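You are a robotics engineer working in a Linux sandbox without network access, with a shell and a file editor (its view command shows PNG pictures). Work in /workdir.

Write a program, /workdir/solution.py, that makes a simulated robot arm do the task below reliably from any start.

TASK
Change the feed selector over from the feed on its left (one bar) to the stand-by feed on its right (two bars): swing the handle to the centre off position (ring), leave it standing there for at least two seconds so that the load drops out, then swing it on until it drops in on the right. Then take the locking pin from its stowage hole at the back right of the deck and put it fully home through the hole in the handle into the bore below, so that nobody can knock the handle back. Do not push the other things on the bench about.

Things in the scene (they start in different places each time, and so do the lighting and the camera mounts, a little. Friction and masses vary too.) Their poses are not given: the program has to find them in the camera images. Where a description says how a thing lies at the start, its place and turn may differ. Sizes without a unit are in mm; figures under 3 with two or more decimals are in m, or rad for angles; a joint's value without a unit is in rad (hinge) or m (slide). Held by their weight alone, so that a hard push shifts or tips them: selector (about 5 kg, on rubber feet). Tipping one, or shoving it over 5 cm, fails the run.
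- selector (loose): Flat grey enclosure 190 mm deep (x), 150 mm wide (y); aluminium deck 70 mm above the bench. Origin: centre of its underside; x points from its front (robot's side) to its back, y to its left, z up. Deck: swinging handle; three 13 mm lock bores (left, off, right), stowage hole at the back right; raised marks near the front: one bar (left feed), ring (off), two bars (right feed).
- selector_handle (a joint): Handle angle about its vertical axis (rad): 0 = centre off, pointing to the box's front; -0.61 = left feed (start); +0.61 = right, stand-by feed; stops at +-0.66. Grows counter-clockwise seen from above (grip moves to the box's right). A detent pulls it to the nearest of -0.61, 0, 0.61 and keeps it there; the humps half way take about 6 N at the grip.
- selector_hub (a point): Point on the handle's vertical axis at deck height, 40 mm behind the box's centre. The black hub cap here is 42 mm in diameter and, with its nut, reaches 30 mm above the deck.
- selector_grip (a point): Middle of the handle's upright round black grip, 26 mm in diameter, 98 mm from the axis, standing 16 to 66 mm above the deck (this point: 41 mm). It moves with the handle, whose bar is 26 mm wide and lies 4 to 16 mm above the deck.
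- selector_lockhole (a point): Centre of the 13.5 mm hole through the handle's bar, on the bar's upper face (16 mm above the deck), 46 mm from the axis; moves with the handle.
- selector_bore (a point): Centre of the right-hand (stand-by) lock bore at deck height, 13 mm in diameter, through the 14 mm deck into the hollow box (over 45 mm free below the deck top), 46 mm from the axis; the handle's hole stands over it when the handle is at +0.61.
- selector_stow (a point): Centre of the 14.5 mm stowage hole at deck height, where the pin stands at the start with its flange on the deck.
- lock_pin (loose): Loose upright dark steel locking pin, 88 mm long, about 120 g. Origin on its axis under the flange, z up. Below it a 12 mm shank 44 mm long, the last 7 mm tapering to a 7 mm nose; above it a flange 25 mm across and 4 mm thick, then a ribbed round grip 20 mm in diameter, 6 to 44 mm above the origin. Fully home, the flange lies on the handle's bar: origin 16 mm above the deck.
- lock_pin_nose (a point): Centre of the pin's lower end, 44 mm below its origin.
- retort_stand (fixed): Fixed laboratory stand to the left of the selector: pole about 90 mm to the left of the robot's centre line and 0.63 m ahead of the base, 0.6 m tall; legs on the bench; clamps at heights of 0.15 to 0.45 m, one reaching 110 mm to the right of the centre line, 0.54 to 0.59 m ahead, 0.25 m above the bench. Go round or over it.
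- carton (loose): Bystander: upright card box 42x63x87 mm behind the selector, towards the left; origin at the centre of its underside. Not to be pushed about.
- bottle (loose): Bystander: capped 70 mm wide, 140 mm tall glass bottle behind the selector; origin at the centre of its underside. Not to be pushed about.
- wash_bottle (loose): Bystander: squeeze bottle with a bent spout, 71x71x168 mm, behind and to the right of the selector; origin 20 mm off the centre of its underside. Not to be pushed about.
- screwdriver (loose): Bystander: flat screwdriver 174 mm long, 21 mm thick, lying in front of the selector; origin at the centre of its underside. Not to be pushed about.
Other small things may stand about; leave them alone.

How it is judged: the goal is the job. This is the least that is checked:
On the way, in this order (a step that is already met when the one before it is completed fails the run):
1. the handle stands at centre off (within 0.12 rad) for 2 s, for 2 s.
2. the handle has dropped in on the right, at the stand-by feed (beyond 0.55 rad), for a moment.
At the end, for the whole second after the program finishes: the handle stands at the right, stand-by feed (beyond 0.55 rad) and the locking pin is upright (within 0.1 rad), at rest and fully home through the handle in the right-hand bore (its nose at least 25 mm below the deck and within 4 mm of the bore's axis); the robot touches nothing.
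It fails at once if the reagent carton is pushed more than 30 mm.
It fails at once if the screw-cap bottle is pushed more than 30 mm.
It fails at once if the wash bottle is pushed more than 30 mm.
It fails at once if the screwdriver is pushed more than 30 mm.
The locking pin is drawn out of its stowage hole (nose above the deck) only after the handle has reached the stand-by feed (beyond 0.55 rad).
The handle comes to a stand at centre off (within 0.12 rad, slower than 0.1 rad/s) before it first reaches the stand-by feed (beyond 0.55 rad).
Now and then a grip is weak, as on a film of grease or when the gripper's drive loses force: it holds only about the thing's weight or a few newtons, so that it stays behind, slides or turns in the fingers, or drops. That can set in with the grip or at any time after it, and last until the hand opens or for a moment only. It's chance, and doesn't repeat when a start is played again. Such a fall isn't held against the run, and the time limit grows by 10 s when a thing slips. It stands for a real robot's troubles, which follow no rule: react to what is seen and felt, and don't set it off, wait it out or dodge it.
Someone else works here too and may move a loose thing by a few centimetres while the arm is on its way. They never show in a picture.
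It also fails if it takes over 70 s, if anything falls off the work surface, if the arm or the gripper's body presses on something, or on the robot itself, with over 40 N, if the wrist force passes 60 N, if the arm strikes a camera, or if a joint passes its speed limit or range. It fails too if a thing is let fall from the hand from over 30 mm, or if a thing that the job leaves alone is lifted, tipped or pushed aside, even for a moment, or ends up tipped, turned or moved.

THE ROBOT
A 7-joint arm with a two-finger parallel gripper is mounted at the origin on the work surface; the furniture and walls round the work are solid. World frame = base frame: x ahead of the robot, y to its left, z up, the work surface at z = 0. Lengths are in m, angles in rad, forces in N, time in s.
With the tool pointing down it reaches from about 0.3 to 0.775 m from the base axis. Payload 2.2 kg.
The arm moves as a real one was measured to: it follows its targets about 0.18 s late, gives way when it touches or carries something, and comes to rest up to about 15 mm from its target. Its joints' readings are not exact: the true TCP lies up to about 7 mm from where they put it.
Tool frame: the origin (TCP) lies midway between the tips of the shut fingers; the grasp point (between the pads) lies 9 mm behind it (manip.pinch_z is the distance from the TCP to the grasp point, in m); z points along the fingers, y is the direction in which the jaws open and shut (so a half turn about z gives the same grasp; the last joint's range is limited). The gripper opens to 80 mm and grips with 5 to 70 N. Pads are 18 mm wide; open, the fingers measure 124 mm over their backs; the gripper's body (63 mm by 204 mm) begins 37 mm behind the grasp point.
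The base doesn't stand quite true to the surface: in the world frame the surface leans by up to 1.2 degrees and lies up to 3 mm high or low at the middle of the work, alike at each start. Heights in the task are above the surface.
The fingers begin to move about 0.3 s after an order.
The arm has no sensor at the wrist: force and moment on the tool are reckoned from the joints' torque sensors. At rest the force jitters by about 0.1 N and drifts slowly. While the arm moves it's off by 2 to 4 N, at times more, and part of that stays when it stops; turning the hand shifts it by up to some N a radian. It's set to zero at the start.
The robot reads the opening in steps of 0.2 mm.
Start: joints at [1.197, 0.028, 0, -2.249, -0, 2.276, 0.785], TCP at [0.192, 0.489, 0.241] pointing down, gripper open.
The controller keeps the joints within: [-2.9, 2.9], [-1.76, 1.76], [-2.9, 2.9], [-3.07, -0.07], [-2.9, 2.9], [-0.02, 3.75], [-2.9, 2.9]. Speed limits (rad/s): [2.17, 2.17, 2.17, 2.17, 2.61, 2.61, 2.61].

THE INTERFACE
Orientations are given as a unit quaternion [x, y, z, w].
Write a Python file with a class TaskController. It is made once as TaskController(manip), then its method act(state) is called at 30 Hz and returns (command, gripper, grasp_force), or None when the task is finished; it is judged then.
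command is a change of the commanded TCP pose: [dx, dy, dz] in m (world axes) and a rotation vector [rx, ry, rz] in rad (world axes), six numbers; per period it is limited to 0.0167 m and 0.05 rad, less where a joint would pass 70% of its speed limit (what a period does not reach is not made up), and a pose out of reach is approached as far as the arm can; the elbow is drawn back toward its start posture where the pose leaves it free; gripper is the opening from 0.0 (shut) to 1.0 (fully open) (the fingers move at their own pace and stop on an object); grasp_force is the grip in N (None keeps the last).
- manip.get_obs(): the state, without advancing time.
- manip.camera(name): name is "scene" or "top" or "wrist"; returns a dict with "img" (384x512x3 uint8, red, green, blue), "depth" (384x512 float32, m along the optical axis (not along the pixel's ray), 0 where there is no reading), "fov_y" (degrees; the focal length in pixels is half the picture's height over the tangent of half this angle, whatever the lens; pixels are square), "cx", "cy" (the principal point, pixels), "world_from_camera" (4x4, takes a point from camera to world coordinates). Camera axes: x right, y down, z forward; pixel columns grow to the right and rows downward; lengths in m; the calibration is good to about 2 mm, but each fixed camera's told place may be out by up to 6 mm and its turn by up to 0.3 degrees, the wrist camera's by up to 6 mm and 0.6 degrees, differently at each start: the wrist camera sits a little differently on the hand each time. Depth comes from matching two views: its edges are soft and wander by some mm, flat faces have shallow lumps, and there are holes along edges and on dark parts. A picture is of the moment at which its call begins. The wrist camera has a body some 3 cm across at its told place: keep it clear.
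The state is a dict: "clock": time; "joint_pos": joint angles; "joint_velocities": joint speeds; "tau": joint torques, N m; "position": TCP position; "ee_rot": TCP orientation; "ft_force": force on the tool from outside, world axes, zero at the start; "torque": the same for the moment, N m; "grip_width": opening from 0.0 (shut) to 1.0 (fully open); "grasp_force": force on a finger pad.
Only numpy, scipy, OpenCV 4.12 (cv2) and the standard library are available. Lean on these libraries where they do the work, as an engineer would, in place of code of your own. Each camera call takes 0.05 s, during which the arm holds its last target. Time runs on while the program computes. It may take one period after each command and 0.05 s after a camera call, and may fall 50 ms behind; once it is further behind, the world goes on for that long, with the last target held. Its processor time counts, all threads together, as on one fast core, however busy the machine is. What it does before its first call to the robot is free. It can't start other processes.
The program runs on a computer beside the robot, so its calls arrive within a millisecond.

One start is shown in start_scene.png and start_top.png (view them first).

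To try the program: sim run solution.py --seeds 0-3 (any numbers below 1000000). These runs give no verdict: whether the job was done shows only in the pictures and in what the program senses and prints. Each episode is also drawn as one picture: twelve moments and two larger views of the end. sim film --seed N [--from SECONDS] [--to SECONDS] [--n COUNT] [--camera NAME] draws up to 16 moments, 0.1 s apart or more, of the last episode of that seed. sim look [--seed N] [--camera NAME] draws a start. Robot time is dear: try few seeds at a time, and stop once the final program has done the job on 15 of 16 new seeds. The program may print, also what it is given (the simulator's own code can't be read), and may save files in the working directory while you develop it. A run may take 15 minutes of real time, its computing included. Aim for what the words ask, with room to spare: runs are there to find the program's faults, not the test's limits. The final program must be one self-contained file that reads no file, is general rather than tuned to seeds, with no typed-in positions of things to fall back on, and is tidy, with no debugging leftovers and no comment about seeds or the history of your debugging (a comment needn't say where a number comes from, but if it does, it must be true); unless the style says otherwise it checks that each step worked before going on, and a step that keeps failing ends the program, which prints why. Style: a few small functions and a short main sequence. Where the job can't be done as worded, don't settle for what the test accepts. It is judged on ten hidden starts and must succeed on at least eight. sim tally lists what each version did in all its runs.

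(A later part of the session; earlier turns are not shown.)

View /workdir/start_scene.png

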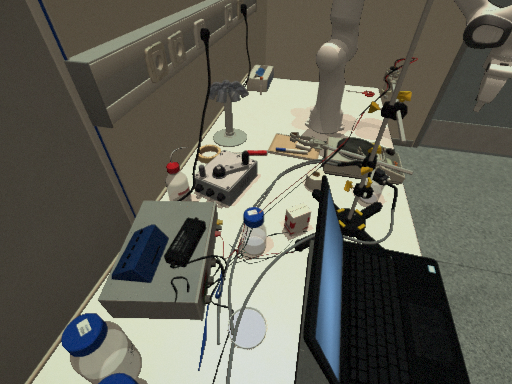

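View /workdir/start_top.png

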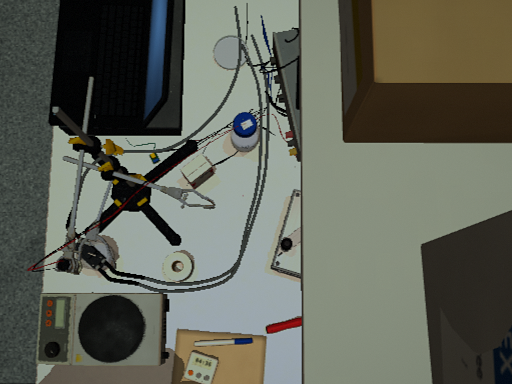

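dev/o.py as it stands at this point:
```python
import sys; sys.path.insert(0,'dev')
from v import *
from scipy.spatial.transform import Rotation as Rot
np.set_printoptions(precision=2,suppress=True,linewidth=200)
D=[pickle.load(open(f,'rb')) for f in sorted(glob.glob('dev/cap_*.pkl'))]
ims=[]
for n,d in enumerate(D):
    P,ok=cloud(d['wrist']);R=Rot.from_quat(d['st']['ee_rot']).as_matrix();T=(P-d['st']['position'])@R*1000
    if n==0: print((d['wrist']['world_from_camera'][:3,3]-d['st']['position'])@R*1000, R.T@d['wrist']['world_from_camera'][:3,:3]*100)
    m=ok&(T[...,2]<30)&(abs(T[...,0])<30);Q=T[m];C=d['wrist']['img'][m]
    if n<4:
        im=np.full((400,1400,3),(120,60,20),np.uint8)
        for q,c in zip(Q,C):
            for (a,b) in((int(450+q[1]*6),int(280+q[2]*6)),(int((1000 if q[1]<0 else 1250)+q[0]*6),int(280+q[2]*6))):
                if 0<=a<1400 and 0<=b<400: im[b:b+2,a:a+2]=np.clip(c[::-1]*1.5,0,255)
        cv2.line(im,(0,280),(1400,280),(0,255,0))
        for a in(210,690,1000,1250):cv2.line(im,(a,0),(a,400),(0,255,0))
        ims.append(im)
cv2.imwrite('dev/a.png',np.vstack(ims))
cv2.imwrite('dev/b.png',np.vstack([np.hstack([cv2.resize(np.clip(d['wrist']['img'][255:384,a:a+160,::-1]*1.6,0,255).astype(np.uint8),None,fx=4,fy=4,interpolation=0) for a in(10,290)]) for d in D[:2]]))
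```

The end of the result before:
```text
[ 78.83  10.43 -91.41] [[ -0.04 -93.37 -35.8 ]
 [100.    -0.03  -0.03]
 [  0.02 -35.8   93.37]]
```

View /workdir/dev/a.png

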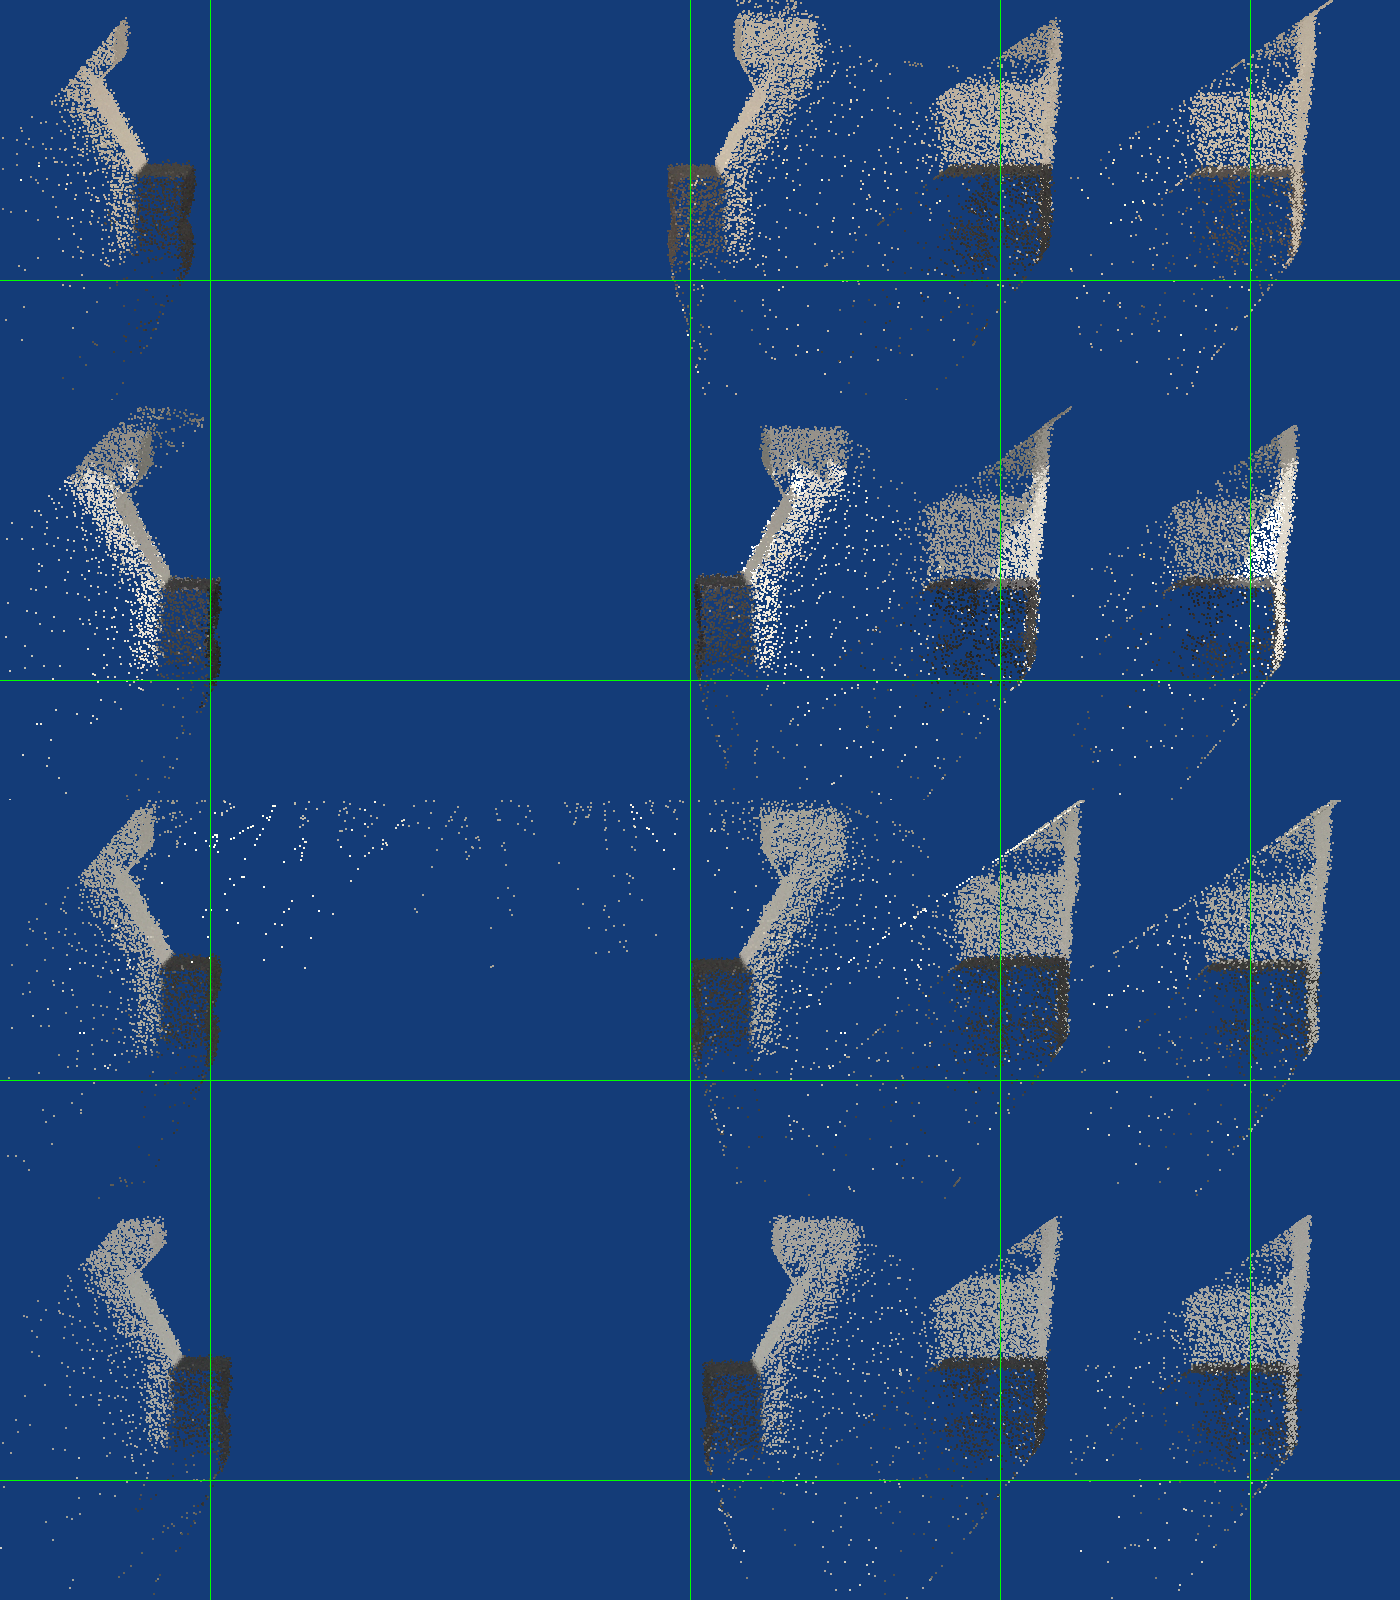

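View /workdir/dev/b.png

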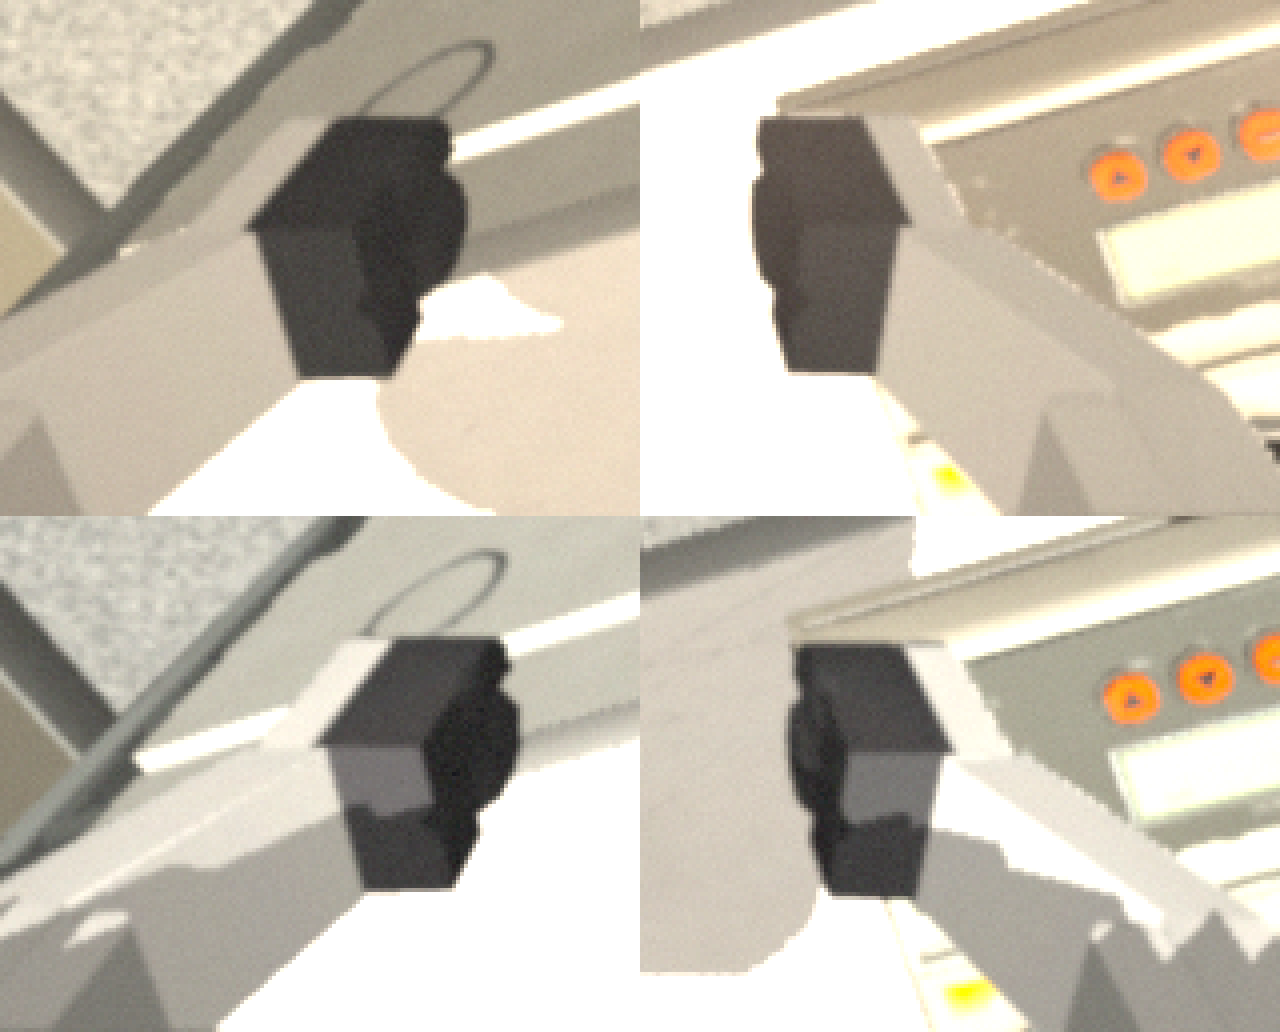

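```bash
cd /workdir; cat > solution.py <<'E'
"""Change the feed selector over to the stand-by feed and lock its handle with the pin.

Every step is a generator that yields once per control period. A hand pose is the vector
(x, y, z, yaw, lean): the grasp point, the direction in which the wrist camera sticks out, and
how far the hand leans that way about the jaw axis.
"""
from collections import deque
from dataclasses import dataclass

import cv2
import numpy as np
from scipy.optimize import least_squares
from scipy.spatial import cKDTree
from scipy.spatial.transform import Rotation

DT = 1 / 30
UP = np.array([0.0, 0.0, 1.0])

# Selector, in its deck frame (origin in the middle of the deck).
DECK_HEIGHT = 0.070
DECK_HALF = np.array([0.095, 0.075])
HUB = np.array([0.040, 0.0, 0.0])
OFF, STANDBY = 0.0, 0.61
GRIP_ARM, GRIP_RADIUS, GRIP_TOP = 0.098, 0.013, 0.066
HOLE_ARM, HOLE_RADIUS, BAR_TOP = 0.046, 0.00675, 0.016
# Pin, along its axis from the underside of the flange.
PIN_TOP, PIN_NOSE, PIN_RADIUS = 0.044, -0.044, 0.010

GRIP_HOLD, PIN_HOLD = 0.043, 0.022  # heights at which the grip and the pin are taken
DWELL = 4.5
TRIES = 4


class Failure(Exception):
    """A step kept failing; the message says why."""


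# ---------------------------------------------------------------- geometry

def unit(v):
    return v / np.linalg.norm(v)


def tilt_to(axis):
    """The smallest rotation that takes the vertical to the axis."""
    return Rotation.align_vectors([axis], [UP])[0]


def hand_rotation(yaw, lean):
    return Rotation.from_euler("xyz", [np.pi, lean, yaw])


def box_distance(points, half):
    """Signed distance from points to a centred box."""
    d = np.abs(points) - half
    return np.linalg.norm(np.maximum(d, 0), axis=-1) + np.minimum(d.max(axis=-1), 0)


def cylinder_distance(radial, axial, radius, low, high):
    return box_distance(np.stack([radial, axial - (low + high) / 2], -1), [radius, (high - low) / 2])


def pin_distance(points, origin, axis):
    """Signed distance from points to the pin's surface."""
    axial = (points - origin) @ axis
    radial = np.linalg.norm(points - origin - axial[..., None] * axis, axis=-1)
    taper = np.clip((PIN_NOSE + 0.007 - axial) * 2.5 / 7, 0, 0.0025)
    return np.minimum.reduce([cylinder_distance(radial + taper, axial, 0.006, PIN_NOSE, 0.0),
                              cylinder_distance(radial, axial, 0.0125, 0.0, 0.004),
                              cylinder_distance(radial, axial, PIN_RADIUS, 0.004, PIN_TOP)])


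def robust_fit(residual, start):
    return least_squares(residual, start, loss="cauchy", f_scale=0.001, max_nfev=25).x


def thin(points, count):
    return points[::len(points) // count + 1]


def on_handle(angle, arm, height):
    """Deck coordinates of a point on the handle's centre line."""
    return HUB + [-arm * np.cos(angle), -arm * np.sin(angle), height]


@dataclass
class Selector:
    centre: np.ndarray
    axes: np.ndarray
    angle: float = np.nan

    def world(self, local):
        return local @ self.axes.T + self.centre

    def local(self, world):
        return (world - self.centre) @ self.axes

    @property
    def up(self):
        return self.axes[:, 2]


# ---------------------------------------------------------------- seeing

class View:
    """A camera picture with a world point for each pixel (NaN without a reading)."""

    def __init__(self, picture, shift=0.0):
        self.depth = picture["depth"]
        self.grey = cv2.cvtColor(picture["img"], cv2.COLOR_RGB2GRAY).astype(np.float32)
        rows, columns = self.depth.shape
        self.focal = rows / 2 / np.tan(np.radians(picture["fov_y"]) / 2)
        self.principal = np.array([picture["cx"], picture["cy"]])
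        self.axes = picture["world_from_camera"][:3, :3]
        self.eye = picture["world_from_camera"][:3, 3] + shift
        matrix = np.float32(self.axes / [self.focal, self.focal, 1])
        u, v = np.meshgrid(np.float32(np.arange(columns) - picture["cx"]), np.float32(np.arange(rows) - picture["cy"]))
        depth = np.where(self.depth > 0, self.depth, np.float32(np.nan))
        self.points = cv2.transform(cv2.merge([u * depth, v * depth, depth]), np.c_[matrix, self.eye])

    def cloud(self, step=1):
        """The points that do not lie on a depth edge."""
        kernel = np.ones((3, 3), np.uint8)
        nearest = cv2.erode(np.where(self.depth > 0, self.depth, np.float32(9)), kernel)
        smooth = (self.depth > 0) & (cv2.dilate(self.depth, kernel) - nearest < 0.04 * self.depth)
        return self.points[::step, ::step][smooth[::step, ::step]]

    def heights(self, box):
        return (self.points - np.float32(box.centre)) @ np.float32(box.up)

    def sample(self, image, points):
        """The image's values where a 2-D array of world points is seen."""
        rays = (points - self.eye) @ self.axes
        pixels = np.float32(rays[..., :2] / rays[..., 2:] * self.focal + self.principal)
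        return cv2.remap(image, pixels, None, cv2.INTER_LINEAR, borderValue=np.nan)


def camera_offset(points):
    """Error in the wrist camera's told place, from tool-frame points on the open finger pads."""
    points = points[(np.abs(points[:, 0]) < 0.02) & (np.abs(points[:, 2] + 0.005) < 0.025)]
    offset = np.zeros(3)
    for _ in range(3):
        x, y, z = (points + offset).T
        beside = np.abs(z + 0.002) < 0.004
        if beside.sum() < 100:
            raise Failure("the wrist camera does not see the fingers")
        front = np.median(x[beside & (x > np.percentile(x[beside], 90) - 0.002)])
        inner = beside & (np.abs(x - front + 0.008) < 0.005) & (np.abs(np.abs(y) - 0.04) < 0.009)
        middle = (np.median(y[inner & (y > 0)]) + np.median(y[inner & (y < 0)])) / 2
        top = (np.abs(x - front + 0.008) < 0.005) & (np.abs(np.abs(y - middle) - 0.0445) < 0.002) & (z < 0)
        offset += [0.0088 - front, -middle, -0.0092 - np.median(z[top])]
    return offset


def find_deck(cloud, near=None):
    """Rough pose of the selector: the deck-sized, deck-high rectangle in a height map."""
    cell, corner, size = 0.005, np.array([0.25, -0.6]), 120
    index = np.floor((cloud[:, :2] - corner) / cell).astype(int)
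    keep = ((index >= 0) & (index < size)).all(axis=1) & (cloud[:, 2] < DECK_HEIGHT + 0.02)
    height = np.full((size, size), -1.0, np.float32)
    np.maximum.at(height, tuple(index[keep].T), cloud[keep, 2])
    level = np.float32(np.abs(height - DECK_HEIGHT + 0.002) < 0.016)
    low = np.float32((height > -1) & (height < DECK_HEIGHT - 0.03))
    places = corner + (np.moveaxis(np.indices((size, size)), 0, -1) + 0.5) * cell
    allowed = np.linalg.norm(places - near[:2], axis=-1) < 0.09 if near is not None else True
    patch = (np.moveaxis(np.indices((57, 57)), 0, -1) - 28) * cell
    found = []
    for yaw in np.arange(-0.8, 0.81, 0.08):
        axes = Rotation.from_euler("z", yaw).as_matrix()
        d = box_distance(patch @ axes[:2, :2], DECK_HALF)
        score = allowed * (cv2.filter2D(level - low, -1, np.float32(d < 0), borderType=cv2.BORDER_CONSTANT)
                           - cv2.filter2D(level, -1, np.float32(np.abs(d - 0.015) < 0.01), borderType=cv2.BORDER_CONSTANT))
        found.append((score.max(), Selector(np.r_[places.reshape(-1, 2)[score.argmax()], DECK_HEIGHT], axes)))
    score, box = max(found, key=lambda item: item[0])
    return box if score > 200 else None


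def fit_deck(view, cloud, box):
    """Refine the selector's pose: a plane through the deck, then a rectangle on its edges."""
    local = box.local(cloud)
    local = local[(box_distance(local[:, :2], DECK_HALF) < -0.008) & (np.abs(local[:, 2]) < 0.02)]
    design = np.c_[local[:, :2], np.ones(len(local))]
    plane = np.array([0, 0, np.median(local[:, 2])])
    for band in (0.005, 0.002, 0.0015):
        close = np.abs(design @ plane - local[:, 2]) < band
        plane = np.linalg.lstsq(design[close], local[close, 2], rcond=None)[0]
    box = Selector(box.world(plane[2] * UP), box.axes @ tilt_to(unit(np.r_[-plane[:2], 1])).as_matrix())
    height = view.heights(box)
    kernel = np.ones((3, 3), np.uint8)
    rim = (np.abs(height) < 0.004) & (cv2.dilate(np.uint8(height < -0.004), kernel) > 0)
    rim = box.local(view.points[rim])[:, :2]
    rim = rim[np.abs(box_distance(rim, DECK_HALF)) < 0.015]
    if len(rim) < 150:
        return None

    def misfit(p):
        c, s = np.cos(p[2]), np.sin(p[2])
        return box_distance((rim - p[:2]) @ [[c, -s], [s, c]], DECK_HALF + p[3])

    fit = robust_fit(lambda p: np.r_[misfit(p), np.full(100, p[3])], np.zeros(4))
    if np.median(np.abs(misfit(fit))) > 0.002:
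        return None
    return Selector(box.world(np.r_[fit[:2], 0]), box.axes @ Rotation.from_euler("z", fit[2]).as_matrix())


def handle_angle(view, box):
    """The angle at which a bar-wide strip stands at the bar's height with lower ground beside it."""
    angles = np.arange(-0.75, 0.751, 0.01)
    arm, side = (g.ravel() for g in np.meshgrid(np.arange(0.028, 0.084, 0.003), np.arange(-0.0185, 0.019, 0.001)))
    c, s = np.cos(angles)[:, None], np.sin(angles)[:, None]
    strip = np.stack([HUB[0] - arm * c - side * s, -arm * s + side * c, np.full_like(arm * c, BAR_TOP)], -1)
    height = view.sample(view.heights(box), box.world(strip)) - BAR_TOP
    evidence = 1.0 * (np.abs(height) < 0.003) - (height < -0.003)
    score = evidence @ np.where(np.abs(side) < 0.013, 1, -1)
    return angles[score.argmax()] if score.max() > 0.25 * len(side) else np.nan


def find_selector(view, near):
    """The selector and its handle's angle in a wrist picture, or None."""
    cloud = view.cloud(2)
    box = find_deck(cloud, near)
    box = box and fit_deck(view, cloud, box)
    if box:
        box.angle = handle_angle(view, box)
    return box if box and np.isfinite(box.angle) else None


def find_lock_hole(view, box):
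    """Deck coordinates of the hole in the bar: the circular edge nearest to where it is due."""
    due = on_handle(box.angle, HOLE_ARM, BAR_TOP)
    steps = np.arange(-0.003, 0.0031, 0.00025)
    shifts = np.stack(np.meshgrid(steps, steps, [0.0]), -1).reshape(-1, 1, 3)
    turn = np.linspace(0, 2 * np.pi, 48, endpoint=False)
    ring = np.c_[np.cos(turn), np.sin(turn), 0 * turn]
    shade = np.log(view.grey + 10)
    inner, outer = (view.sample(shade, box.world(due + shifts + ring * (HOLE_RADIUS + d))) for d in (-0.0005, 0.0005))
    contrast = np.minimum(np.abs(np.nan_to_num(outer - inner)), 0.15).mean(axis=1)
    return due + shifts[contrast.argmax(), 0]


def find_standing_pin(view, box):
    """Deck coordinates of the origin of the pin where it stands upright on the selector, or None."""
    local = box.local(view.cloud())
    local = local[(box_distance(local[:, :2], DECK_HALF) < 0.005) & (local[:, 2] > 0.02) & (local[:, 2] < 0.11)]
    local = local[np.linalg.norm((local - on_handle(box.angle, GRIP_ARM, 0))[:, :2], axis=1) > 0.02]
    local = local[np.linalg.norm((local - HUB)[:, :2], axis=1) > 0.025]
    local = thin(local, 600)
    if len(local) < 60:
        return None
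    middle = np.median(local, axis=0)
    local = local[np.linalg.norm((local - middle)[:, :2], axis=1) < 0.022]
    if len(local) < 60:
        return None
    start = np.r_[np.median(local[local[:, 2] > np.percentile(local[:, 2], 90) - 0.002], axis=0)] - PIN_TOP * UP
    origin = robust_fit(lambda p: pin_distance(local, p, UP), start)
    return origin if np.median(np.abs(pin_distance(local, origin, UP))) < 0.0015 else None


def find_held_pin(view, arm, box):
    """Tool-frame origin and axis of the pin between the fingers, or None."""
    cloud = view.cloud()
    points = arm.to_tool(cloud)
    keep = (np.abs(points[:, 1]) < 0.008) & (np.linalg.norm(points, axis=1) < 0.085)
    local = box.local(cloud[keep])
    clear = (local[:, 2] > BAR_TOP + 0.003) & (np.linalg.norm((local - HUB)[:, :2], axis=1) > 0.024)
    clear &= np.linalg.norm((local - on_handle(box.angle, GRIP_ARM, 0))[:, :2], axis=1) > 0.017
    points = thin(points[keep][clear], 500)
    if len(points) < 100:
        return None

    def placed(p):
        across, side, hold, turn = p
        axis = np.array([np.sin(turn), 0, -np.cos(turn)])
        return np.array([across, side, 0]) - hold * axis, axis

    def misfit(p, points=points):
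        return pin_distance(points, *placed(p))

    starts = [(0, 0, hold, turn) for hold in np.arange(0.012, 0.05, 0.004) for turn in np.arange(-0.8, 0.81, 0.1)]
    start = min(starts, key=lambda p: np.minimum(np.abs(misfit(p, points[::4])), 0.004).sum())
    fit = robust_fit(misfit, start)
    return placed(fit) if np.median(np.abs(misfit(fit))) < 0.0015 else None


# ---------------------------------------------------------------- keeping clear

# Spheres (x, y, z, radius) round the grasp point, in tool axes.
HAND = np.array([(x, y, z, 0.012) for x in (-0.02, 0.02) for y in np.linspace(-0.09, 0.09, 9) for z in (-0.049, -0.083)]
                + [(0, s * y, z, 0.009) for s in (-1, 1) for y, z in ((0.027, 0), (0.034, -0.022))]
                + [(0, 0, z, 0.046) for z in (-0.12, -0.16, -0.2)]
                + [(0, 0.06, -0.12, 0.03), (0.079, 0.01, -0.083, 0.022), (0.05, 0.005, -0.083, 0.018)])
# The fixed stand's low clamp, as the task gives it, with its thickness.
CLAMP = np.array([(x, y, z) for y in np.arange(-0.12, 0.1, 0.01) for z in (0.24, 0.265)
                  for x in 0.555 + 0.35 * (y + 0.11) + np.array([-0.02, 0, 0.02])])


def arm_spheres(pose):
    """Spheres that cover the hand and the wrist at a pose."""
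    axes = hand_rotation(*pose[3:]).as_matrix()
    forearm = unit(unit(pose[:3] * [1, 1, 0]) - UP)
    left = unit(np.cross(forearm, axes[:, 2]))
    wrist = pose[:3] - 0.201 * axes[:, 2] - 0.088 * np.cross(axes[:, 2], left)
    housing = [np.r_[wrist + d * left, 0.052] for d in (0, 0.04, 0.08)]
    return np.vstack([np.c_[pose[:3] + HAND[:, :3] @ axes.T, HAND[:, 3]], housing])


def surroundings(views, box):
    """Points on the things round the selector, seen while the hand is up at the look-out."""
    cloud = np.vstack([view.cloud(2) for view in views])
    x, y, z = cloud.T
    cloud = cloud[(x > 0.25) & (x < 0.85) & (y < 0.05) & (z > 0.06) & ((z < 0.21) | (y < -0.46)) & (z < 0.55)]
    local = box.local(cloud)
    cloud = cloud[(box_distance(local[:, :2], DECK_HALF) > 0.02) | (local[:, 2] > 0.09)]
    cells, counts = np.unique(np.round(cloud / 0.008), axis=0, return_counts=True)
    return np.vstack([cells[counts > 1] * 0.008, CLAMP])


def fittings(box):
    """Points on the selector's grip and hub."""
    turn = np.linspace(0, 2 * np.pi, 16, endpoint=False)
    ring = np.c_[np.cos(turn), np.sin(turn), 0 * turn]
    grip = [on_handle(box.angle, GRIP_ARM, z) + GRIP_RADIUS * ring for z in np.arange(GRIP_TOP - 0.002, 0.02, -0.008)]
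    return box.world(np.vstack(grip + [HUB + 0.021 * ring + 0.024 * UP]))


def choose_attitude(route, start, obstacles, close=None):
    """The hand's (yaw, lean) that leaves the most room on the way from start along a route.

    route lists (x, y, z, yaw added); close holds points that may be passed by a few millimetres.
    """
    trees = [(cKDTree(obstacles), 1)] + ([(cKDTree(close), 4)] if close is not None else [])
    route = np.c_[route, np.zeros(len(route))]
    options = []
    for yaw in np.arange(-2.2, 2.9, 0.2):
        for lean in (0.0, 0.15, 0.3, -0.2):
            poses = route + [0, 0, 0, yaw, lean]
            last_joint = np.arctan2(poses[:, 1], poses[:, 0]) + np.pi / 4 - poses[:, 3]
            if np.abs(last_joint).max() > 2.6:
                continue
            poses = np.vstack([poses, np.linspace(np.r_[start[:3], poses[0, 3:]], poses[0], 3, endpoint=False)])
            spheres = np.vstack([arm_spheres(pose) for pose in poses])
            room = min(weight * (tree.query(spheres[:, :3], distance_upper_bound=0.1)[0] - spheres[:, 3]).min()
                       for tree, weight in trees)
            cost = 0.02 * abs(lean) + 0.002 * abs(poses[0, 3] - start[3])
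            options.append((min(room, 0.04) - cost, room, yaw, lean))
    _, room, yaw, lean = max(options)
    print(f"hand yaw {yaw:.1f}, lean {lean:.2f}: {room * 1000:.0f} mm of room")
    if room < 0:
        raise Failure("there is no room for the hand")
    return yaw, lean


# ---------------------------------------------------------------- moving

class Arm:
    """Follows hand poses, trimming the commanded pose until the measured one agrees."""

    def __init__(self, manip, state):
        self.manip, self.state = manip, state
        self.sent = state["position"].copy(), self.rotation
        camera_side = self.rotation.apply([1, 0, 0])
        self.pose = np.r_[self.point, np.arctan2(camera_side[1], camera_side[0]), 0.0]
        self.level = Rotation.identity()
        self.history = deque([self.target()] * 6, maxlen=6)  # spans the arm's lag
        self.trim = np.zeros(6)
        self.gain = np.ones(6)
        self.opening, self.squeeze = 1.0, 40.0
        self.camera_offset = np.zeros(3)

    @property
    def rotation(self):
        return Rotation.from_quat(self.state["ee_rot"])

    @property
    def point(self):
        return self.state["position"] - self.manip.pinch_z * self.rotation.apply(UP)

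    @property
    def width(self):
        return 0.08 * self.state["grip_width"]

    def to_tool(self, points):
        return (points - self.point) @ self.rotation.as_matrix()

    def target(self):
        rotation = self.level * hand_rotation(*self.pose[3:])
        return self.pose[:3] + self.manip.pinch_z * rotation.apply(UP), rotation

    def command(self):
        position, rotation = self.target()
        self.history.append((position, rotation))
        due_position, due_rotation = self.history[0]
        if np.linalg.norm(position - due_position) < 0.012 and (rotation * due_rotation.inv()).magnitude() < 0.08:
            error = np.r_[np.clip(due_position - self.state["position"], -0.005, 0.005),
                          np.clip((due_rotation * self.rotation.inv()).as_rotvec(), -0.015, 0.015)]
            limit = np.repeat([0.02, 0.05], 3)
            self.trim = np.clip(self.trim + 3.0 * DT * self.gain * error, -limit, limit)
        step = position + self.trim[:3] - self.sent[0]
        turn = (Rotation.from_rotvec(self.trim[3:]) * rotation * self.sent[1].inv()).as_rotvec()
        step *= 0.016 / max(np.linalg.norm(step), 0.016)
        turn *= 0.048 / max(np.linalg.norm(turn), 0.048)
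        self.sent = self.sent[0] + step, Rotation.from_rotvec(turn) * self.sent[1]
        return np.r_[step, turn], self.opening, self.squeeze

    def view(self):
        self.state = self.manip.get_obs()
        return View(self.manip.camera("wrist"), self.rotation.apply(self.camera_offset))

    def wait(self, seconds):
        end = self.state["clock"] + seconds
        while self.state["clock"] < end:
            yield

    def follow(self, path, seconds, max_force=np.inf):
        """Run along path(0..1), easing in and out; return False if stopped by a change in force."""
        ramp = 10
        speeds = np.convolve(np.ones(max(int(seconds / DT), 2)), np.ones(ramp))
        force = self.state["ft_force"]
        for share in np.cumsum(speeds) / speeds.sum():
            self.pose = path(share)
            yield
            if np.linalg.norm(self.state["ft_force"] - force) > max_force:
                self.pose = np.r_[self.point, self.pose[3:]]
                return False
        return True

    def move(self, point, attitude=None, speed=0.2, max_force=np.inf):
        start = self.pose.copy()
        change = np.r_[point, start[3:] if attitude is None else attitude] - start
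        seconds = max(np.linalg.norm(change[:3]) / speed, np.linalg.norm(change[3:]) / 1.35)
        return (yield from self.follow(lambda share: start + share * change, seconds, max_force))

    def settle(self, tolerance=0.002, seconds=1.2):
        end, good = self.state["clock"] + seconds, 0
        while self.state["clock"] < end and good < 5:
            yield
            good = good + 1 if np.linalg.norm(self.point - self.pose[:3]) < tolerance else 0

    def jaws(self, width):
        """Move the fingers and wait until they stand still."""
        self.opening = width / 0.08
        yield from self.wait(0.45)
        widths = deque([np.inf], maxlen=4)
        while np.ptp(list(widths) + [self.width]) > 0.0005:
            widths.append(self.width)
            yield

    def comply(self, soft):
        """In contact the trim is frozen, so that the arm gives way."""
        self.gain = np.full(6, 0.0 if soft else 1.0)


# ---------------------------------------------------------------- the job

def look(arm, box):
    """A wrist picture and the selector in it."""
    for _ in range(TRIES):
        view = arm.view()
        found = find_selector(view, box.centre)
        if found:
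            return view, found
        yield from arm.wait(0.2)
    raise Failure("the wrist camera cannot make out the selector")


def lookout_point(box):
    """Above the selector, where the hand can turn freely between the stand's clamp and the wall."""
    return np.array([box.centre[0], np.clip(box.centre[1], -0.32, -0.25), 0.25])


def go_round_stand(arm, box):
    """Draw in, swing past the stand close to the base, and reach out to the look-out."""
    radius, height, first, last = 0.33, 0.24, arm.pose[3], -0.6

    def arc(share):
        bearing = first + share * (last - first)
        return np.array([radius * np.cos(bearing), radius * np.sin(bearing), height, bearing - 0.5 * share, 0])

    yield from arm.move(arc(0)[:3], speed=0.3)
    yield from arm.follow(arc, 1.9)
    yield from arm.move(lookout_point(box), (-np.pi / 2, 0), speed=0.3)


def survey(arm, box):
    """From the look-out: the wrist picture, the selector and the things round it."""
    yield from arm.settle(0.005)
    view, box = yield from look(arm, box)
    return view, box, surroundings([view, View(arm.manip.camera("scene"))], box)


def plan_swing(arm, box, obstacles):
    route = [np.r_[box.world(on_handle(angle, GRIP_ARM, height)), angle]
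             for angle in (box.angle, OFF, STANDBY) for height in (GRIP_TOP + 0.025, GRIP_HOLD)]
    return choose_attitude(route, arm.pose, obstacles)


def swing(arm, box, attitude, goal):
    """Take the grip, swing the handle to the goal and let go; return the selector as then seen."""
    def at(height, angle):
        return np.r_[box.world(on_handle(angle, GRIP_ARM, height)), attitude[0] + angle, attitude[1]]

    for _ in range(TRIES):
        if np.linalg.norm(arm.point - at(GRIP_HOLD, box.angle)[:3]) > 0.008:
            arm.opening = 0.8
            hover = at(GRIP_TOP + 0.025, box.angle)
            if arm.pose[2] < hover[2] - 0.005:
                yield from arm.move(np.r_[arm.pose[:2], hover[2]])
            yield from arm.move(arm.pose[:3], hover[3:])
            yield from arm.move(hover[:3])
            yield from arm.settle(0.004)
            _, box = yield from look(arm, box)
            yield from arm.move(at(GRIP_TOP + 0.025, box.angle)[:3])
        if (yield from arm.move(at(GRIP_HOLD, box.angle)[:3], speed=0.07, max_force=15)):
            yield from arm.settle()
            arm.comply(True)
            yield from arm.jaws(0)
            if abs(arm.width - 2 * GRIP_RADIUS) < 0.004:
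                first = box.angle
                shift = arm.pose - at(GRIP_HOLD, first)
                arm.comply(False)
                yield from arm.follow(lambda share: at(GRIP_HOLD, first + share * (goal - first)) + shift,
                                      abs(goal - first) / 0.45, max_force=28)
                yield from arm.settle(0.0015, 0.8)
                arm.comply(True)
            yield from arm.jaws(0.06)
            arm.comply(False)
        yield from arm.wait(0.2)
        _, box = yield from look(arm, box)
        print(f"{arm.state['clock']:.1f} s: handle at {box.angle:.2f} rad, wanted {goal:.2f}")
        if abs(box.angle - goal) < 0.06:
            return box
    raise Failure(f"the handle will not go to {goal:.2f} rad")


def withdraw(arm, box, attitude=None):
    """Straight up off the selector's fittings, then to the look-out."""
    yield from arm.move(np.r_[arm.pose[:2], max(arm.pose[2], box.centre[2] + GRIP_TOP + 0.025)])
    yield from arm.move(lookout_point(box))
    if attitude:
        yield from arm.move(arm.pose[:3], attitude)


def plan_pin(arm, box, pin, obstacles):
    home = on_handle(STANDBY, HOLE_ARM, BAR_TOP)
    carry = BAR_TOP + 0.006 - PIN_NOSE
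    route = [np.r_[box.world(np.r_[place[:2], height + PIN_HOLD]), 0]
             for place in (pin, home) for height in (carry, (carry + place[2]) / 2, place[2])]
    return choose_attitude(route, arm.pose, obstacles, fittings(box))


def take_pin(arm, box, pin, attitude):
    """Close the fingers on the standing pin; return the selector and whether the pin is between them."""
    arm.opening = 0.5
    yield from arm.move(arm.pose[:3], attitude)
    above = (PIN_TOP + 0.035) * UP
    yield from arm.move(box.world(pin + above))
    yield from arm.settle(0.003)
    view, box = yield from look(arm, box)
    seen = find_standing_pin(view, box)
    print("pin", pin, seen)
    pin = pin if seen is None else seen
    yield from arm.move(box.world(pin + above))
    if not (yield from arm.move(box.world(pin + PIN_HOLD * UP), speed=0.06, max_force=15)):
        return box, False
    yield from arm.settle(0.001)
    arm.comply(True)
    yield from arm.jaws(0)
    return box, abs(arm.width - 2 * PIN_RADIUS) < 0.003


def held_pin(arm, box):
    """Look at the pin in the fingers: the view, the selector, and the pin's nose and axis (or None)."""
    view, box = yield from look(arm, box)
    pin = find_held_pin(view, arm, box) if arm.width > PIN_RADIUS else None
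    if pin is None:
        return view, box, None, None
    print("held", arm.state["clock"], pin)
    origin, axis = arm.point + arm.rotation.apply(pin[0]), arm.rotation.apply(pin[1])
    return view, box, box.local(origin + PIN_NOSE * axis), axis @ box.axes


def carry_pin(arm, box):
    """Draw the pin and bring its nose just over the hole in the handle."""
    height = BAR_TOP + 0.006
    arm.gain[2:] = 1
    yield from arm.move(arm.pose[:3] + (height - PIN_NOSE) * box.up, speed=0.07, max_force=25)
    arm.comply(False)
    yield from arm.settle(0.003)
    for _ in range(2 * TRIES):
        view, box, nose, axis = yield from held_pin(arm, box)
        if nose is None:
            return box, None
        goal = find_lock_hole(view, box) + 0.004 * UP
        miss = goal - nose
        print("miss", miss * 1000, axis, (goal - on_handle(box.angle, HOLE_ARM, BAR_TOP)) * 1000, box.angle)
        if np.linalg.norm(miss[:2]) < 0.003:
            yield from arm.move(arm.point + box.axes @ (miss * [1, 1, 0]))
            return box, nose[2]
        yield from arm.move(arm.point + box.axes @ (miss + 0.002 * UP), speed=0.08, max_force=12)
        yield from arm.settle(0.001)
    return box, None


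def push_home(arm, box, nose_height):
    """Lower the pin until it meets resistance; return how far the nose then is from fully home."""
    yield from arm.settle(0.001, 0.6)
    start, force = arm.point, arm.state["ft_force"]
    home = BAR_TOP + PIN_NOSE
    while True:
        nose = nose_height + (arm.point - start) @ box.up
        push = (arm.state["ft_force"] - force) @ box.up
        if push > 12 or nose < home - 0.003:
            break
        arm.gain = np.array([1, 1, 0, 1, 1, 1]) * (nose > BAR_TOP - 0.003)
        arm.pose[:3] -= box.up * DT * (0.012 if nose > BAR_TOP - 0.007 else 0.03)
        yield
    print("pushed", nose - home, push)
    arm.comply(True)
    arm.pose[:3] += box.up * ((arm.point - arm.pose[:3]) @ box.up)
    yield from arm.wait(0.2)
    return nose - home


def lock(arm, box):
    yield from withdraw(arm, box, (1.2, 0))
    view, box, obstacles = yield from survey(arm, box)
    pin = find_standing_pin(view, box)
    if pin is None:
        raise Failure("the pin is not to be seen standing on the selector")
    attitude = plan_pin(arm, box, pin, obstacles)
    box, held = yield from take_pin(arm, box, pin, attitude)
    if held:
        box, nose = yield from carry_pin(arm, box)
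        if nose is not None:
            yield from push_home(arm, box, nose)
    yield from arm.jaws(0.034)
    arm.comply(False)
    yield from arm.move(arm.pose[:3] + 0.06 * box.up)
    yield from arm.settle(0.004)
    view, box = yield from look(arm, box)
    print("end", find_standing_pin(view, box), on_handle(STANDBY, HOLE_ARM, BAR_TOP), box.angle)


def change_over(arm):
    arm.camera_offset = camera_offset(arm.to_tool(arm.view().cloud()))
    box = find_deck(View(arm.manip.camera("scene")).cloud())
    if box is None:
        raise Failure("the scene camera does not show the selector")
    yield from go_round_stand(arm, box)
    _, box, obstacles = yield from survey(arm, box)
    arm.level = tilt_to(box.up)
    attitude = plan_swing(arm, box, obstacles)
    box = yield from swing(arm, box, attitude, OFF)
    yield from arm.wait(DWELL)
    box = yield from swing(arm, box, attitude, STANDBY)
    yield from lock(arm, box)


class TaskController:
    def __init__(self, manip):
        self.arm = Arm(manip, manip.get_obs())
        self.steps = change_over(self.arm)

    def act(self, state):
        self.arm.state = state
        try:
            next(self.steps)
        except StopIteration:
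            return None
        except Failure as reason:
            print("Giving up:", reason)
            return None
        return self.arm.command()
E
cat > dev/rec.py <<'E'

import pickle as _pk, time as _t, traceback as _tb
np.set_printoptions(precision=4,suppress=True,linewidth=200)
_TC=TaskController
class _M:
    def __init__(s,m): s.m=m; s.pinch_z=m.pinch_z; s.pics=[]
    def get_obs(s): return s.m.get_obs()
    def camera(s,n):
        st=s.m.get_obs(); c=s.m.camera(n); s.pics.append((n,st,c)); return c
class TaskController(_TC):
    def __init__(s,m):
        s.mm=_M(m); s.log=[]; super().__init__(s.mm)
    def act(s,st):
        try: r=super().act(st)
        except Exception: print(_tb.format_exc()); r=None
        s.log.append(dict(st,pose=s.arm.pose.copy(),point=s.arm.point,trim=s.arm.trim.copy(),opening=s.arm.opening))
        if r is None or st['clock']>68:
            f='dev/rec_%d.pkl'%(_t.time()*1000%1e9); print(f); _pk.dump((s.log,s.mm.pics,s.arm.camera_offset),open(f,'wb')); return None
        return r
E
cat > dev/go.sh <<'E'
cd /workdir; cat solution.py dev/rec.py > dev/run.py; sim run dev/run.py --seeds $1
E
cat > dev/t1.py <<'E'
import sys,pickle,glob,time; sys.path.insert(0,'.')
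from solution import *
np.set_printoptions(precision=4,suppress=True,linewidth=200)
class M: pinch_z=.0088
D=[pickle.load(open(f,'rb')) for f in sorted(glob.glob('dev/cap_*.pkl'))]
O=[]
for d in D:
    a=Arm(M,d['st']);o=camera_offset(a.to_tool(View(d['wrist']).cloud()));O.append(o)
    v=View(d['scene']);t=time.time();b=find_deck(v.cloud());t=time.time()-t
    ob=surroundings([v],b);a.pose=np.r_[lookout_point(b),-1.57,0];b.angle=-.61
    print(o*1000,b.centre,np.arctan2(b.axes[1,0],b.axes[0,0]).round(2),len(ob),round(t,3))
    t=time.time()
    try:
        plan_swing(a,b,ob);b.angle=.61;a.pose[3]=1.2;plan_pin(a,b,np.array([.075,-.05,0]),ob)
    except Failure as e: print(e)
print(time.time()-t,np.mean(O,0)*1000)
for f in sorted(glob.glob('dev/pr_*.pkl')):
    for p in pickle.load(open(f,'rb'))[1]:
        v=View(p['wrist']);t=time.time();b=find_selector(v,np.array([.56,-.26,0]));t=time.time()-t
        print(b.centre,b.up,np.arctan2(b.axes[1,0],b.axes[0,0]).round(3),b.angle.round(2),find_standing_pin(v,b),(find_lock_hole(v,b)-on_handle(b.angle,HOLE_ARM,BAR_TOP))*1000,t)
E
python3 dev/t1.py
```

```text
[1.1634 3.5328 0.2815] [ 0.5475 -0.1875  0.07  ] 0.16 1975 0.078
hand yaw -1.4, lean 0.30: 24 mm of room
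hand yaw 1.8, lean -0.20: 11 mm of room
[ 3.8773 -1.0178 -1.7478] [ 0.5725 -0.2625  0.07  ] -0.24 1998 0.11
hand yaw -1.0, lean 0.30: 28 mm of room
hand yaw 0.8, lean -0.20: 27 mm of room
[-1.5452 -0.6667  1.4697] [ 0.5275 -0.3375  0.07  ] -0.0 1940 0.092
hand yaw -1.0, lean 0.00: 42 mm of room
hand yaw 1.2, lean 0.30: 37 mm of room
[ 2.0538 -2.6224  1.1553] [ 0.5575 -0.2575  0.07  ] -0.32 1947 0.076
hand yaw -1.0, lean 0.00: 25 mm of room
hand yaw -0.6, lean 0.15: 27 mm of room
[-4.8825 -1.7967 -3.9493] [ 0.5425 -0.2825  0.07  ] -0.16 1951 0.1
hand yaw -1.6, lean 0.15: 40 mm of room
hand yaw 1.0, lean 0.00: 35 mm of room
[-1.3569 -2.3553  3.5172] [ 0.5075 -0.2875  0.07  ] -0.16 1810 0.128
hand yaw -1.0, lean 0.00: 76 mm of room
hand yaw 2.8, lean 0.00: 37 mm of room
[-0.8303  1.6556  0.2384] [ 0.5225 -0.2525  0.07  ] -0.16 2085 0.098
hand yaw -1.0, lean 0.15: 52 mm of room
hand yaw 1.0, lean 0.00: 30 mm of room
[-1.3753 -0.403  -6.0075] [ 0.4775 -0.2825  0.07  ] -0.24 1817 0.096
hand yaw -1.0, lean 0.00: 70 mm of room
hand yaw -0.2, lean 0.00: 47 mm of room
[0.5206 2.0514 0.2478] [ 0.5525 -0.1625  0.07  ] 0.08 2000 0.104
hand yaw -1.4, lean 0.30: -3 mm of room
there is no room for the hand
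[ 2.3831  3.2402 -2.9823] [ 0.5725 -0.2125  0.07  ] -0.24 2105 0.102
hand yaw -1.0, lean 0.30: 19 mm of room
hand yaw -0.6, lean 0.30: 27 mm of room
[ 3.9922 -1.5677 -2.7036] [ 0.5275 -0.2775  0.07  ] -0.32 2025 0.1
hand yaw -1.0, lean 0.00: 39 mm of room
hand yaw -0.4, lean 0.00: 42 mm of room
[-0.8001 -2.7564  0.6454] [ 0.5325 -0.2275  0.07  ] 0.08 1885 0.087
hand yaw -1.2, lean 0.15: 41 mm of room
hand yaw 1.0, lean -0.20: 26 mm of room
[-3.124  -0.244   2.4361] [ 0.5425 -0.2425  0.07  ] -0.24 1796 0.085
hand yaw -1.4, lean 0.30: 43 mm of room
hand yaw 2.6, lean -0.20: 30 mm of room
[-0.7093 -3.1578  1.567 ] [ 0.5325 -0.2625  0.07  ] -0.24 1865 0.082
hand yaw -1.2, lean 0.15: 41 mm of room
hand yaw 0.8, lean 0.00: 31 mm of room
[ 1.6693 -1.9223  0.2926] [ 0.5475 -0.2475  0.07  ] 0.24 1946 0.103
hand yaw -1.0, lean 0.00: 45 mm of room
hand yaw 1.2, lean -0.20: 28 mm of room
[-2.5047  4.9619  2.7208] [ 0.4825 -0.2475  0.07  ] -0.16 2164 0.096
hand yaw -1.2, lean 0.00: 51 mm of room
hand yaw -0.2, lean 0.15: 39 mm of room
0.3289456367492676 [-0.0918 -0.1918 -0.1762]
[ 0.557  -0.2679  0.0758] [-0.0123  0.0091  0.9999] -0.292 -0.61 [ 0.0771 -0.0409 -0.0002] [0.   0.25 0.  ] 0.14379453659057617
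[ 0.5565 -0.2663  0.0756] [-0.0122  0.0082  0.9999] -0.289 -0.6 [ 0.0767 -0.0408 -0.0001] [0.5 0.5 0. ] 0.1387927532196045
[ 0.556  -0.2684  0.0753] [-0.0067  0.0018  1.    ] -0.289 -0.6 [-0.0082 -0.024   0.0656] [-0.25  0.25  0.  ] 0.1275324821472168
[ 0.5721 -0.2748  0.0723] [0.0027 0.0118 0.9999] -0.26 -0.61 [ 0.0769 -0.0414  0.0001] [-1.   -0.25  0.  ] 0.11914300918579102
[ 0.5722 -0.2732  0.0724] [0.0015 0.0103 0.9999] -0.258 -0.61 [ 0.0772 -0.0411  0.0001] [-0.25 -0.5   0.  ] 0.1276073455810547
[ 0.5706 -0.276   0.0719] [-0.0014  0.0152  0.9999] -0.257 -0.61 [ 0.0777 -0.0396 -0.    ] [-1.  -0.5  0. ] 0.11843729019165039
```

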